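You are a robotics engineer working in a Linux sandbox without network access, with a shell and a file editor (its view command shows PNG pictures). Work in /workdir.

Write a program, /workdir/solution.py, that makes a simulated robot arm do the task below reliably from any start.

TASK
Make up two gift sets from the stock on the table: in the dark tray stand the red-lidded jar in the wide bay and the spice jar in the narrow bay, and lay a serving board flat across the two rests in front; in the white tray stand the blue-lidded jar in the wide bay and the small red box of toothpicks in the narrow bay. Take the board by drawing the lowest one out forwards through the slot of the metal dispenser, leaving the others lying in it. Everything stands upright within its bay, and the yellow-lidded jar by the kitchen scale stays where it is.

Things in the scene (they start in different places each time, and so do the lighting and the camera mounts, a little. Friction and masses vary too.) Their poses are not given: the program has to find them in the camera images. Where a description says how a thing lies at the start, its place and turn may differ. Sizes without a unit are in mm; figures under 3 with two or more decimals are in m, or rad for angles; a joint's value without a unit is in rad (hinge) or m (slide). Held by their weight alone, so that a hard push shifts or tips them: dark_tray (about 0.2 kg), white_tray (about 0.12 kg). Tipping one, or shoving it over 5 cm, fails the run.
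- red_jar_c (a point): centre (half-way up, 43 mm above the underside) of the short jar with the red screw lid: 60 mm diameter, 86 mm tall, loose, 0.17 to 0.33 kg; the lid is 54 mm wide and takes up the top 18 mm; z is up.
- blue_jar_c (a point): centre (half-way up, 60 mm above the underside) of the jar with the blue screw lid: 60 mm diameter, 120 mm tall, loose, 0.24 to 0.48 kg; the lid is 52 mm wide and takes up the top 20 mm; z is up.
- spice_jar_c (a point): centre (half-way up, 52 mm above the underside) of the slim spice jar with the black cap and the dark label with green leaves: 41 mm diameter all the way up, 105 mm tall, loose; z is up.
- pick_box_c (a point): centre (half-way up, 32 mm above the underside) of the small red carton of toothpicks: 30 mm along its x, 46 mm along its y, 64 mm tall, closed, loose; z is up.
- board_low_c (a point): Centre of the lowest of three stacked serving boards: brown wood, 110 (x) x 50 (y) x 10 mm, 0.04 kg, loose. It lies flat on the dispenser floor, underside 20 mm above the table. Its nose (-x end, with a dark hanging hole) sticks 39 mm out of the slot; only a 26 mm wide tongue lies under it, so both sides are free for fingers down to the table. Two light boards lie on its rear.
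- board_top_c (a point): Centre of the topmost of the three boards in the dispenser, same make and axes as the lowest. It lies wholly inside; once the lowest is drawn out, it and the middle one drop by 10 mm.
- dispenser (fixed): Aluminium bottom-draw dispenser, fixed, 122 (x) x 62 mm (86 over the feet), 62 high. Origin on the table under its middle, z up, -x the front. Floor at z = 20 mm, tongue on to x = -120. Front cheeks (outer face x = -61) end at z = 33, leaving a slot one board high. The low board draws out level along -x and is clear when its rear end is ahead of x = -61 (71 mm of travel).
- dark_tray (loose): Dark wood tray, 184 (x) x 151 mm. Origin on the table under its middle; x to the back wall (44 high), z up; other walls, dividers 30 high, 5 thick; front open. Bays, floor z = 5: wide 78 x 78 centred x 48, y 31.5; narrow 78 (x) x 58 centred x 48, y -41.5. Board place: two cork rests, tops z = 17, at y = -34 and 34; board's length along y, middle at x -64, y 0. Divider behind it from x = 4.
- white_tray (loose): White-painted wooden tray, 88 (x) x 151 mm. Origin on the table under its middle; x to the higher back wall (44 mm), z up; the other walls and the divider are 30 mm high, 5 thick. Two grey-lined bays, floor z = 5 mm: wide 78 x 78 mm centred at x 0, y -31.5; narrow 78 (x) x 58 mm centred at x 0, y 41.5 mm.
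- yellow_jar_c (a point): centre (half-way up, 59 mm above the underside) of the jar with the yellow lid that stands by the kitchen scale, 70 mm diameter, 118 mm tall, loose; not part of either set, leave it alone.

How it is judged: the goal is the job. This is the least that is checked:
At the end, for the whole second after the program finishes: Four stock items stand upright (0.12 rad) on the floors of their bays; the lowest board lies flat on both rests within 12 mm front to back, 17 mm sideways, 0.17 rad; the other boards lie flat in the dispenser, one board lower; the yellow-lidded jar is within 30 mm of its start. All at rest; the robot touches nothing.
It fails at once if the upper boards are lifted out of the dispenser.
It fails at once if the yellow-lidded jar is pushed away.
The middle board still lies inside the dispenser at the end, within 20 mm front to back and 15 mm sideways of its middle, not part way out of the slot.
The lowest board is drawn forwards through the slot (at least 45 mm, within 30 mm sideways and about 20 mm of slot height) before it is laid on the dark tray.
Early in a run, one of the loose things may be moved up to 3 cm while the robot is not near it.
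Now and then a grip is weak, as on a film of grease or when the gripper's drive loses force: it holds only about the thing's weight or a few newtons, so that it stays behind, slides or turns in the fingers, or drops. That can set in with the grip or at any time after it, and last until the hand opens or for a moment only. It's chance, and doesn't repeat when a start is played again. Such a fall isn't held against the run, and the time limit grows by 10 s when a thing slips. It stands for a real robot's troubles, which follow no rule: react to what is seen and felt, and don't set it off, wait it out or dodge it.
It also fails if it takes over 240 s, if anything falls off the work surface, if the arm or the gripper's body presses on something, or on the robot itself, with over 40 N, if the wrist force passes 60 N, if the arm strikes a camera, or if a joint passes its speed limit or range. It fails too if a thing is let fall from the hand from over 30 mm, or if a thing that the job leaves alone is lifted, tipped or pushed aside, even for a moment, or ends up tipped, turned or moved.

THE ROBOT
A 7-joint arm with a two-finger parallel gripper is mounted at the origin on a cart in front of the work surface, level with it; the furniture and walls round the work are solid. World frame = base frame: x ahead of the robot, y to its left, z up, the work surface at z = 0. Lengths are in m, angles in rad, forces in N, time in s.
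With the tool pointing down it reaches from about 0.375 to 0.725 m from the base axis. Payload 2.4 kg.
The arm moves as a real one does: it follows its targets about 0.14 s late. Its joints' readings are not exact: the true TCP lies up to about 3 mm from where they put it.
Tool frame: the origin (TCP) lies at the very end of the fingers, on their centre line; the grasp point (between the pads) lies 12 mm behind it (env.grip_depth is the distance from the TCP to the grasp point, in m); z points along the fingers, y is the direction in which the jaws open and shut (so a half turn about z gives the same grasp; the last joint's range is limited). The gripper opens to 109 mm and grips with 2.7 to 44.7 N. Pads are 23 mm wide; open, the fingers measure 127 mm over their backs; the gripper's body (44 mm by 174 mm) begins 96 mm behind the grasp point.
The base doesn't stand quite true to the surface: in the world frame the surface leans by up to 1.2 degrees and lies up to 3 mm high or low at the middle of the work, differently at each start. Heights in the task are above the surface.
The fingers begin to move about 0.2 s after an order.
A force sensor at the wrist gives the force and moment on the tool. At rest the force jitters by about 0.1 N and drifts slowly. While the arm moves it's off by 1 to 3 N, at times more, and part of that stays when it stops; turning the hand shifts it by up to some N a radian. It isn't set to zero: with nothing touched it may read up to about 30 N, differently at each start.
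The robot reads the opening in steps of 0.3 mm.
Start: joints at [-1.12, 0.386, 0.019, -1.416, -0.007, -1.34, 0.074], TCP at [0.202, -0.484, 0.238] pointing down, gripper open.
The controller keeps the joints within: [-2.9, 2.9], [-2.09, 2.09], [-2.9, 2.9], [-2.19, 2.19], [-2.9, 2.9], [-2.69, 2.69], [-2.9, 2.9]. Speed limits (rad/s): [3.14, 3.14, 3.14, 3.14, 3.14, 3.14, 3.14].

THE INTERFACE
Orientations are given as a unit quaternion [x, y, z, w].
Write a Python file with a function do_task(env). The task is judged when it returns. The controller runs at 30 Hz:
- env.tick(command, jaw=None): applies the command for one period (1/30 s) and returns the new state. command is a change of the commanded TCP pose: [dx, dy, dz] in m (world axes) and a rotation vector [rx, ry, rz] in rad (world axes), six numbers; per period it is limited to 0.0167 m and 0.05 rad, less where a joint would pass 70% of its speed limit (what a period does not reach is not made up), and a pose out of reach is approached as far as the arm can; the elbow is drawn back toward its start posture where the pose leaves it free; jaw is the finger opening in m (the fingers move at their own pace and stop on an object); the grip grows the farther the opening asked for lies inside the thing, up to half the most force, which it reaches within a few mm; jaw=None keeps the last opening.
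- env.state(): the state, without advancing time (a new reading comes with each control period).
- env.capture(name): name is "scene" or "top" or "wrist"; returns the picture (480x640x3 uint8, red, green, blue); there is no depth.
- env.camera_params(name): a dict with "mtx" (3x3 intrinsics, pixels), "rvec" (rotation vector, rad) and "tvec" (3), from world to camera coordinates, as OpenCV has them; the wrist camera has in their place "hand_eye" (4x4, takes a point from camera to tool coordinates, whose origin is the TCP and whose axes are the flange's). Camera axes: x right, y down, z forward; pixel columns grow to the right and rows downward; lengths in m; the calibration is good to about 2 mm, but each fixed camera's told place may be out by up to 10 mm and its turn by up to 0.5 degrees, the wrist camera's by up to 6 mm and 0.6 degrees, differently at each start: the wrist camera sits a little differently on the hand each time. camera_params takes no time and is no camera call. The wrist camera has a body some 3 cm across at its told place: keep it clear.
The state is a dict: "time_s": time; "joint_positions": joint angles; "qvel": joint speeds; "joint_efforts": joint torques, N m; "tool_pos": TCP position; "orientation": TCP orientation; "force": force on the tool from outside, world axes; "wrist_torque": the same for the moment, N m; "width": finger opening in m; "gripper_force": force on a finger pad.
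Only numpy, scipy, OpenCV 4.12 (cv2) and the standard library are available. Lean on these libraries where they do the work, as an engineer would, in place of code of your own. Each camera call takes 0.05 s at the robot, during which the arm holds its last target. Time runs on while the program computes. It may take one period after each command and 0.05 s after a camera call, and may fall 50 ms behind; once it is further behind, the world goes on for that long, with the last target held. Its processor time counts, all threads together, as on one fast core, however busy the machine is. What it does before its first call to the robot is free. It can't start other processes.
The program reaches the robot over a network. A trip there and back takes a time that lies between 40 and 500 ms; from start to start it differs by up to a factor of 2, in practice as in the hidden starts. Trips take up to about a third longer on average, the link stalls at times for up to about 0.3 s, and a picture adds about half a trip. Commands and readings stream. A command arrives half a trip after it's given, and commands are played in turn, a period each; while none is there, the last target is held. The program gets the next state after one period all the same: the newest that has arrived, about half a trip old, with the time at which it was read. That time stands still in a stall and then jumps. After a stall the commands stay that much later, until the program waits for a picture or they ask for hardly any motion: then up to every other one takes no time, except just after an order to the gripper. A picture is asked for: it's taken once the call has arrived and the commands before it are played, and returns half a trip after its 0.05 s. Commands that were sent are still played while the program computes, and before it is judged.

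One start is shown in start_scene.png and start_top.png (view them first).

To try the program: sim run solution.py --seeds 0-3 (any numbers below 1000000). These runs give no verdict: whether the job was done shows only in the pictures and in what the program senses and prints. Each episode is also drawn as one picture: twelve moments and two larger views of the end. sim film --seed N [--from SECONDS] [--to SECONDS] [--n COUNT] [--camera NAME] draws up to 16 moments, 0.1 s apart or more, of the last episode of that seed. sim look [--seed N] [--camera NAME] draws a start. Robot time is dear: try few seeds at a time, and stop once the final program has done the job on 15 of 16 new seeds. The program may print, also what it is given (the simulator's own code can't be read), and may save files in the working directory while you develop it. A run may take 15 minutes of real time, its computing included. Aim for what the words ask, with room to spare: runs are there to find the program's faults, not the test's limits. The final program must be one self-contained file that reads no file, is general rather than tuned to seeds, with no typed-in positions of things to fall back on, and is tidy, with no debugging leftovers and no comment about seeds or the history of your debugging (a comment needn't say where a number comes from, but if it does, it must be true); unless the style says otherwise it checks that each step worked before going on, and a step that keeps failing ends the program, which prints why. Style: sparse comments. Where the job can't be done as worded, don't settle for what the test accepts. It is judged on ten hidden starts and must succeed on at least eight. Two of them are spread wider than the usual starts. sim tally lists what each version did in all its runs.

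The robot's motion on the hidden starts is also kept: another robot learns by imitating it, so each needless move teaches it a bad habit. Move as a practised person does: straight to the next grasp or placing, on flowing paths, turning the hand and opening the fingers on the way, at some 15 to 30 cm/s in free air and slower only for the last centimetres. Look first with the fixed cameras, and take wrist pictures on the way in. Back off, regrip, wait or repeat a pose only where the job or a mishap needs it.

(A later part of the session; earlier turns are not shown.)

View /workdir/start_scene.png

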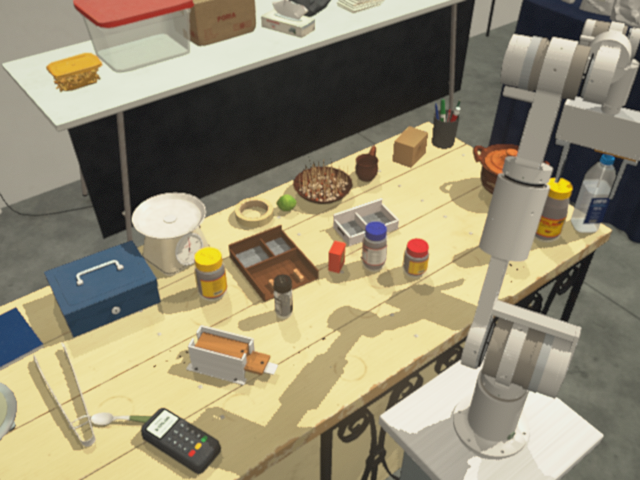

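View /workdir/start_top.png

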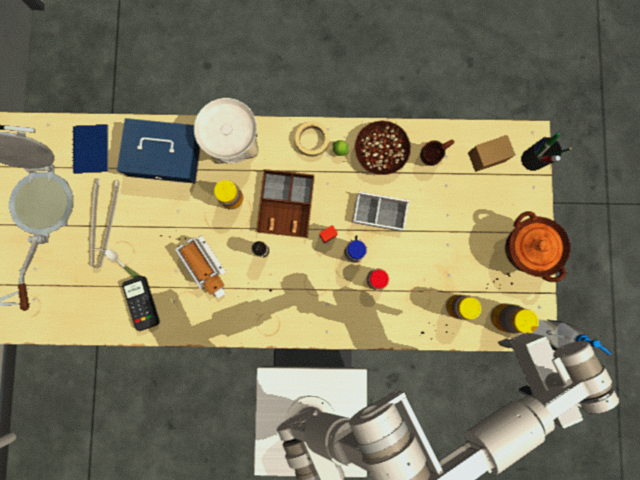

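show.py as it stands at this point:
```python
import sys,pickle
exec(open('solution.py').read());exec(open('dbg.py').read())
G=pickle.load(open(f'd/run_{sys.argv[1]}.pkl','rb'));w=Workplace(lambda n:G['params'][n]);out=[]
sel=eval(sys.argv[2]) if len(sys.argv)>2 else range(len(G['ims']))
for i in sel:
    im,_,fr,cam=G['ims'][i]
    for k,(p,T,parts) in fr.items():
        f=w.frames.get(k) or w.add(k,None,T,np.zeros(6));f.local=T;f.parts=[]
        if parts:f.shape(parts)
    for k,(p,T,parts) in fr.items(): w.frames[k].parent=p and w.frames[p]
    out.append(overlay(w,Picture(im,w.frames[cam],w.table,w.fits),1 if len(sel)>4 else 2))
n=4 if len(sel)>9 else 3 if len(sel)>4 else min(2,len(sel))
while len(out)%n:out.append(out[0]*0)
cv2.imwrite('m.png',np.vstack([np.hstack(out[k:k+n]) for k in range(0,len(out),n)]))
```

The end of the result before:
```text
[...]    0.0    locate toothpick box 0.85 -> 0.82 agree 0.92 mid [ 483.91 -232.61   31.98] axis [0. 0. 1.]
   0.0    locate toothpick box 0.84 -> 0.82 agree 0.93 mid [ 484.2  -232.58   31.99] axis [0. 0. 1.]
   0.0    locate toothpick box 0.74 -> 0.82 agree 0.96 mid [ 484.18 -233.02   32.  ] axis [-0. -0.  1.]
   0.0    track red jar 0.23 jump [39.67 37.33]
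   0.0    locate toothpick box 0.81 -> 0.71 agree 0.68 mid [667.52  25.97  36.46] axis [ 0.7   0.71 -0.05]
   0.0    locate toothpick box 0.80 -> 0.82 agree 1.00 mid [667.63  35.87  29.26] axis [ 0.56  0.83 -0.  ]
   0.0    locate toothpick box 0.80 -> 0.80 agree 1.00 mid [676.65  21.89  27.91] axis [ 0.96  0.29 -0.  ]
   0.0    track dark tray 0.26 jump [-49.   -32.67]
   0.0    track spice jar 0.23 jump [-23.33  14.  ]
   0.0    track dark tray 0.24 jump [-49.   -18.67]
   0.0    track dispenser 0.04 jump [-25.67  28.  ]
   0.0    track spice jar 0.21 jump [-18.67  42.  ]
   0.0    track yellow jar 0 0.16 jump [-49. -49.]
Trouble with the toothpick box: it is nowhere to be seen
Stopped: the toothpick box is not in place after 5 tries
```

```bash
cd /workdir; sim run dev.py --seeds 2-7 > o.txt; grep -v -E 'find|track|moved|place [a-z ]+ q' o.txt
```

```text
seed 2: ran (54.82 s, 2.67 s of it while the program computed)
  peaks (forces smoothed over 0.04 s; joint_speed as a share of its limit): {'wrist_N': 5.25, 'joint_speed': 0.41}
  printed:
       7.2 grip toothpick box width 46.0 force 22.3 q [ 0.42 -0.03  0.03  4.44  0.    0.  ]
       9.2    held toothpick box start [0. 0. 6. 0. 0. 0.] fit [-0.53 -0.02  5.98 -0.97  9.06 -1.85] agree 0.99 score 0.98
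      16.3 grip red jar width 59.1 force 23.1 q [ 0.39 -0.16  0.04 -0.22  0.    0.  ]
      18.7    held red jar start [-4.  0. -3.  0.  0.  0.] fit [-0.16  0.22  2.84  0.04 20.52 -0.  ] agree 0.85 score 0.94
      25.4 grip blue jar width 58.8 force 22.4 q [ 0.47  0.06  0.07 -0.22  0.    0.  ]
      28.0    held blue jar start [-8.  0. -6.  0.  0.  0.] fit [-0.96  0.48  1.07  5.11 24.1  -0.02] agree 0.85 score 0.93
      28.0    in_place toothpick box [ 1.07  0.68 -1.27] tilt 0.006 yaw 1.560
      34.7 grip spice jar width 40.4 force 22.4 q [ 0.5  -0.12  0.06 -0.22  0.    0.  ]
      36.4    held spice jar start [0. 0. 3. 0. 0. 0.] fit [ 0.06  0.04  3.14  0.45  0.58 -0.  ] agree 0.76 score 0.93
      36.4    in_place red jar [ 1.23  1.2  -3.03] tilt 0.010 yaw 0.292
      43.7 grip board width 49.7 force 22.3 q [0.4  0.3  0.02 0.51 0.   0.  ]
      45.1    held board start [0. 0. 0. 0. 0. 0.] fit [ 1.43 -0.15  2.81  0.39 -4.11  1.62] agree 1.00 score 0.92
      48.2    held board start [0. 0. 0. 0. 0. 0.] fit [ 0.17  0.29  0.84 -0.15 14.3   2.68] agree 0.95 score 0.94
      48.2    in_place spice jar [ 2.83 -3.3  -0.29] tilt 0.013 yaw 0.146
      51.5    in_place board [ 0.07 -2.04  0.39] tilt 0.001 yaw 1.564
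      52.5    in_place blue jar [ 3.85 -4.71  0.06] tilt 0.004 yaw 0.168
    Both gift sets are made up.
    dump 51818
seed 3: ran (66.87 s, 3.02 s of it while the program computed)
  peaks (forces smoothed over 0.04 s; joint_speed as a share of its limit): {'wrist_N': 9.93, 'joint_speed': 0.43}
  printed:
       7.2 grip toothpick box width 46.0 force 22.3 q [ 0.55 -0.09  0.03  5.93  0.    0.  ]
       9.6    held toothpick box start [0. 0. 0. 0. 0. 0.] fit [ 0.49 -0.05  0.73  0.37  1.82 -0.79] agree 1.00 score 0.97
      17.4 grip red jar width 58.3 force 22.3 q [0.43 0.05 0.04 0.01 0.   0.  ]
      20.0    held red jar start [-4.  0.  0.  0.  0.  0.] fit [-0.28  0.12  2.38  3.27  0.95 -0.01] agree 0.88 score 0.93
      27.3 grip spice jar width 40.4 force 22.3 q [ 0.36 -0.22  0.06  0.01  0.    0.  ]
      29.3    held spice jar start [-4.  0. -3.  0.  0.  0.] fit [ -0.27   0.23   0.68   2.65 -15.09   0.01] agree 0.62 score 0.91
      29.3    in_place red jar [ 1.85  1.19 -2.57] tilt 0.015 yaw 0.168
      37.5 grip blue jar width 58.5 force 22.3 q [ 0.47 -0.12  0.07 -0.18  0.    0.  ]
      39.0    held blue jar start [-4.  0. -3.  0.  0.  0.] fit [-1.42 -0.32  0.76  3.58 15.27  0.  ] agree 0.70 score 0.95
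      39.0    in_place toothpick box [-1.51  2.57 -1.12] tilt 0.011 yaw 1.585
      46.1 grip board width 49.7 force 22.4 q [0.54 0.19 0.02 0.52 0.   0.  ]
    Trouble with the board: it slipped out of the fingers
      49.5    in_place toothpick box [ 1.55 -0.54 -1.65] tilt 0.014 yaw 1.555
      49.5    slot 0.79 -0.044
      51.5    slot 0.85 -0.048
      51.5    in_place board [ 36.39 570.31   3.33] tilt 0.001 yaw 0.503
      54.5 grip board width 49.7 force 22.4 q [0.54 0.19 0.02 0.52 0.   0.  ]
      55.9    held board start [0. 0. 0. 0. 0. 0.] fit [ 1.08 -0.    2.44  0.9  -8.13  2.6 ] agree 1.00 score 0.91
      59.7    held board start [0. 0. 0. 0. 0. 0.] fit [ 1.12 -0.19  2.25 -1.3  18.78  3.61] agree 0.81 score 0.89
      59.7    in_place spice jar [-0.96 -3.52 -1.91] tilt 0.013 yaw 0.697
      59.7    in_place red jar [ 2.92  0.92 -4.59] tilt 0.014 yaw 0.168
      63.3    in_place board [-2.4  11.91 -0.25] tilt 0.001 yaw 1.562
      64.4    in_place blue jar [ 0.89 -0.43  0.22] tilt 0.002 yaw 0.187
    Both gift sets are made up.
    dump 8273
seed 4: ran (63.87 s, 3.17 s of it while the program computed)
  peaks (forces smoothed over 0.04 s; joint_speed as a share of its limit): {'wrist_N': 8.27, 'joint_speed': 0.44}
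  printed:
       6.6 grip red jar width 58.5 force 22.4 q [ 0.44 -0.29  0.04 -0.23  0.    0.  ]
       9.4    held red jar start [-4.  0.  6.  0.  0.  0.] fit [-0.81  1.01  7.84 -0.55  0.02  0.  ] agree 0.90 score 0.95
      16.6 grip toothpick box width 30.1 force 22.3 q [0.42 0.15 0.03 7.68 0.   0.  ]
      19.4    held toothpick box start [0. 0. 0. 0. 0. 0.] fit [-0.34  0.53  0.36 -0.82  1.47 -0.27] agree 1.00 score 0.97
      26.4 grip blue jar width 59.1 force 22.3 q [ 0.47 -0.03  0.07 -0.16  0.    0.  ]
      28.8    held blue jar start [-8.  0. -6.  0.  0.  0.] fit [-1.29  0.23 -0.22  3.59 28.39 -0.  ] agree 0.89 score 0.94
      28.8    in_place toothpick box [ 0.82 -3.54 -0.09] tilt 0.002 yaw 1.564
      33.0    in_place blue jar [ 3.91 -8.75 -1.49] tilt 0.031 yaw 0.253
      35.6 grip spice jar width 40.4 force 22.3 q [ 0.52 -0.18  0.06 -0.22  0.    0.  ]
      37.5    held spice jar start [   4.    0.    6.    0. -100.    0.] fit [-0.42  0.33  3.04 -4.69  5.57  0.02] agree 0.80 score 0.87
      37.5    in_place red jar [ 3.98 -1.75 -2.93] tilt 0.006 yaw 0.177
      44.8 grip board width 50.0 force 16.7 q [0.47 0.29 0.02 0.52 0.   0.  ]
    Trouble with the board: it slipped out of the fingers
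      48.1    slot 0.85 -0.044
      50.0    slot 0.75 -0.044
      50.0    in_place board [-116.05  191.81    3.37] tilt 0.001 yaw 0.725
      53.1 grip board width 50.0 force 16.5 q [0.47 0.29 0.02 0.51 0.   0.  ]
      54.5    held board start [0. 0. 0. 0. 0. 0.] fit [ 0.25 -0.16  0.38 -0.43 -4.07 -2.96] agree 0.97 score 0.88
      57.2    held board start [   0.    0.    0.    0. -100.    0.] fit [ 0.1   0.53 -0.37 -0.32 26.97 -0.77] agree 0.94 score 0.82
      57.2    in_place spice jar [ 2.7  -3.33  0.39] tilt 0.021 yaw 0.329
      57.2    in_place red jar [ 6.89 -3.22 -4.48] tilt 0.010 yaw 0.170
      60.6    in_place board [ 1.02 11.54  1.91] tilt 0.002 yaw 1.559
      61.5    in_place blue jar [ 2.9  -5.63 -1.91] tilt 0.029 yaw 0.253
      61.5    in_place toothpick box [-1.18 -5.88  0.16] tilt 0.001 yaw 1.506
    Both gift sets are made up.
    dump 86690
seed 5: ran (54.84 s, 3.18 s of it while the program computed)
  peaks (forces smoothed over 0.04 s; joint_speed as a share of its limit): {'wrist_N': 5.92, 'joint_speed': 0.36}
  printed:
       7.4 grip toothpick box width 29.8 force 22.3 q [0.46 0.11 0.03 4.4  0.   0.  ]
       9.6    held toothpick box start [0. 0. 6. 0. 0. 0.] fit [-0.75  0.36  4.15 -1.95  0.7  -0.65] agree 0.98 score 0.86
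      15.6 grip red jar width 59.1 force 22.3 q [ 0.41  0.22  0.04 -0.13  0.    0.  ]
      17.8    held red jar start [0. 0. 3. 0. 0. 0.] fit [-0.05  0.32  1.37  2.23  9.88  0.01] agree 0.88 score 0.95
      24.3 grip spice jar width 40.4 force 22.3 q [ 0.45 -0.34  0.06 -0.13  0.    0.  ]
      25.9    held spice jar start [0. 0. 0. 0. 0. 0.] fit [ 0.81 -0.26  1.49 -2.43 38.46 -0.  ] agree 0.55 score 0.94
      25.9    in_place red jar [ 1.73 -0.52 -3.19] tilt 0.014 yaw 0.272
      32.4 grip blue jar width 58.5 force 22.4 q [ 0.4  -0.17  0.07 -0.23  0.    0.  ]
      34.4    held blue jar start [-8.  0. -3.  0.  0.  0.] fit [-0.89  0.43 -0.92  0.2  23.77  0.  ] agree 0.83 score 0.89
      34.4    in_place toothpick box [-2.41  4.12 -1.03] tilt 0.008 yaw -1.580
      41.0 grip board width 50.0 force 22.2 q [0.49 0.37 0.02 0.51 0.   0.  ]
      42.4    held board start [0. 0. 0. 0. 0. 0.] fit [ 1.14  0.07  1.84 -0.63 -7.51 10.74] agree 0.99 score 0.78
      46.0    held board start [0. 0. 0. 0. 0. 0.] fit [ 0.13  0.16  0.7  -0.17 14.34  3.13] agree 0.92 score 0.78
      46.0    in_place spice jar [ 5.34  2.2  -1.89] tilt 0.017 yaw 0.257
      49.2    in_place board [-0.65 12.27 -0.61] tilt 0.001 yaw 1.564
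      49.9    in_place blue jar [ 4.35 -0.4   0.49] tilt 0.005 yaw 0.305
      49.9    in_place board [-1.17 12.23 -0.63] tilt 0.001 yaw 1.555
      51.5    slot 0.00 -0.124
      51.5    locate board 0.89 -> 0.82 agree 0.96 mid [ 488.04 -138.57   20.72] axis [-0.01  0.01  1.  ]
      51.5    locate board 0.84 -> 0.83 agree 0.98 mid [ 488.27 -138.32   21.71] axis [-0.01  0.    1.  ]
      51.5    locate board 0.83 -> 0.82 agree 0.96 mid [ 487.95 -138.44   20.45] axis [0.02 0.01 1.  ]
      51.5    locate board 0.81 -> 0.79 agree 0.85 mid [ 484.92 -157.82   17.84] axis [ 0.04 -0.05  1.  ]
      51.5    in_place board [-1.08 -1.07 -1.85] tilt 0.007 yaw 1.570
    Both gift sets are made up.
    dump 64591
seed 6: ran (59.28 s, 2.61 s of it while the program computed)
  peaks (forces smoothed over 0.04 s; joint_speed as a share of its limit): {'wrist_N': 12.11, 'joint_speed': 0.46}
  printed:
       6.0 grip toothpick box width 29.8 force 22.3 q [ 0.46 -0.24  0.03  4.95  0.    0.  ]
    Trouble with the toothpick box: it slipped out of the fingers
       8.4    locate toothpick box 0.93 -> 0.94 agree 1.00 mid [ 459.73 -235.08   32.28] axis [-0.   -0.01  1.  ]
       8.4    locate toothpick box 0.91 -> 0.94 agree 1.00 mid [ 459.73 -235.09   32.28] axis [-0.   -0.01  1.  ]
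       8.4    locate toothpick box 0.90 -> 0.94 agree 1.00 mid [ 459.74 -235.09   32.24] axis [-0. -0.  1.]
       8.4    locate toothpick box 0.76 -> 0.59 agree 0.72 mid [ 459.87 -239.98   23.91] axis [ 0.26 -0.97  0.  ]
       8.4    in_place toothpick box [-86.06  80.2   -4.71] tilt 0.007 yaw 0.381
      12.1 grip toothpick box width 29.8 force 22.3 q [ 0.46 -0.24  0.03  4.97  0.    0.  ]
      14.0    held toothpick box start [0. 0. 6. 0. 0. 0.] fit [-0.6   0.06  4.69 -0.66  0.65  1.24] agree 1.00 score 0.97
      18.1    in_place toothpick box [ 0.55 -8.82  0.34] tilt 0.001 yaw 1.566
      21.1 grip red jar width 58.3 force 22.4 q [ 0.49 -0.1   0.04 -0.28  0.    0.  ]
      23.4    held red jar start [-4.  0.  0.  0.  0.  0.] fit [ 0.3   0.16  5.19  1.5  21.46 -0.01] agree 0.82 score 0.96
      27.6    in_place red jar [6.61 4.86 0.8 ] tilt 0.012 yaw 0.314
      30.4 grip blue jar width 57.7 force 22.3 q [ 0.44  0.    0.07 -0.09  0.    0.  ]
      32.8    held blue jar start [0. 0. 0. 0. 0. 0.] fit [-0.78  0.5   0.63  2.12 26.09 -0.01] agree 0.86 score 0.95
      36.8    in_place blue jar [ 5.86 -3.63 -2.33] tilt 0.027 yaw 0.020
      39.5 grip spice jar width 40.4 force 22.3 q [ 0.37 -0.34  0.06  0.52  0.    0.  ]
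      42.7    held spice jar start [-4.  0. -3.  0.  0.  0.] fit [ 3.89  0.27  5.6   2.41 -7.1  -0.01] agree 0.74 score 0.90
      49.2 grip board width 50.0 force 16.5 q [0.5  0.29 0.02 0.35 0.   0.  ]
      50.6    held board start [0. 0. 0. 0. 0. 0.] fit [ 1.5  -0.12  2.62  0.05 -0.1   7.63] agree 1.00 score 0.94
      53.4    held board start [0. 0. 3. 0. 0. 0.] fit [ 0.05  0.35  0.96 -0.04 14.76  0.57] agree 0.92 score 0.91
      53.4    in_place spice jar [ 1.54  1.12 -1.25] tilt 0.015 yaw -0.312
      56.8    in_place board [-1.81 -7.94  0.73] tilt 0.001 yaw 1.576
    Both gift sets are made up.
    dump 61495
seed 7: ran (56.08 s, 2.68 s of it while the program computed)
  peaks (forces smoothed over 0.04 s; joint_speed as a share of its limit): {'wrist_N': 6.74, 'joint_speed': 0.37}
  printed:
       7.5 grip toothpick box width 29.8 force 22.3 q [0.55 0.05 0.03 5.37 0.   0.  ]
       9.3    held toothpick box start [0. 0. 3. 0. 0. 0.] fit [-0.72  0.34  0.62 -2.39 -1.19  1.11] agree 1.00 score 0.94
      16.4 grip red jar width 58.5 force 22.4 q [ 0.39  0.24  0.04 -0.14  0.    0.  ]
      19.2    held red jar start [0. 0. 0. 0. 0. 0.] fit [ 0.55  0.34 -0.04  0.19  6.08  0.  ] agree 0.88 score 0.95
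      25.7 grip spice jar width 40.4 force 22.5 q [ 0.43 -0.19  0.06 -0.14  0.    0.  ]
      27.4    held spice jar start [0. 0. 0. 0. 0. 0.] fit [ 0.68  0.42  2.06  2.58  6.51 -0.  ] agree 0.64 score 0.94
      27.4    in_place red jar [ 1.38  1.44 -3.16] tilt 0.007 yaw 0.091
      34.5 grip blue jar width 56.9 force 22.4 q [ 0.32 -0.32  0.07  0.73  0.    0.  ]
      37.1    held blue jar start [0. 0. 3. 0. 0. 0.] fit [-0.59  0.82 -0.33  2.33 -3.34 -0.  ] agree 0.82 score 0.96
      37.1    in_place toothpick box [ 0.22  2.02 -1.07] tilt 0.003 yaw 1.574
      44.1 grip board width 50.0 force 22.2 q [0.42 0.34 0.02 0.45 0.   0.  ]
      45.4    held board start [ 4.  0. -3.  0.  0.  0.] fit [ 2.18 -0.29  3.1  -0.4   7.08 -8.8 ] agree 1.00 score 0.78
      49.6    held board start [0. 0. 0. 0. 0. 0.] fit [ 0.29  0.19  1.3  -0.73 13.02  1.36] agree 0.85 score 0.81
      49.6    in_place spice jar [ 1.94 -5.42  0.13] tilt 0.021 yaw 0.142
      52.9    in_place board [-0.21 -5.69 -0.57] tilt 0.001 yaw 1.563
      53.8    in_place blue jar [4.67 1.04 0.34] tilt 0.001 yaw -0.523
    Both gift sets are made up.
    dump 95265
seed 2 drawn, picture: /workdir/pics/film_12_2.png
seed 3 drawn, picture: /workdir/pics/film_12_3.png
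seed 4 drawn, picture: /workdir/pics/film_12_4.png
seed 5 drawn, picture: /workdir/pics/film_12_5.png
seed 6 drawn, picture: /workdir/pics/film_12_6.png
seed 7 drawn, picture: /workdir/pics/film_12_7.png
6 run
```

```bash
cd /workdir; python3 show.py 86690 '[-5,-4,-3,-2]'; cp m.png m2.png
```

View /workdir/m2.png

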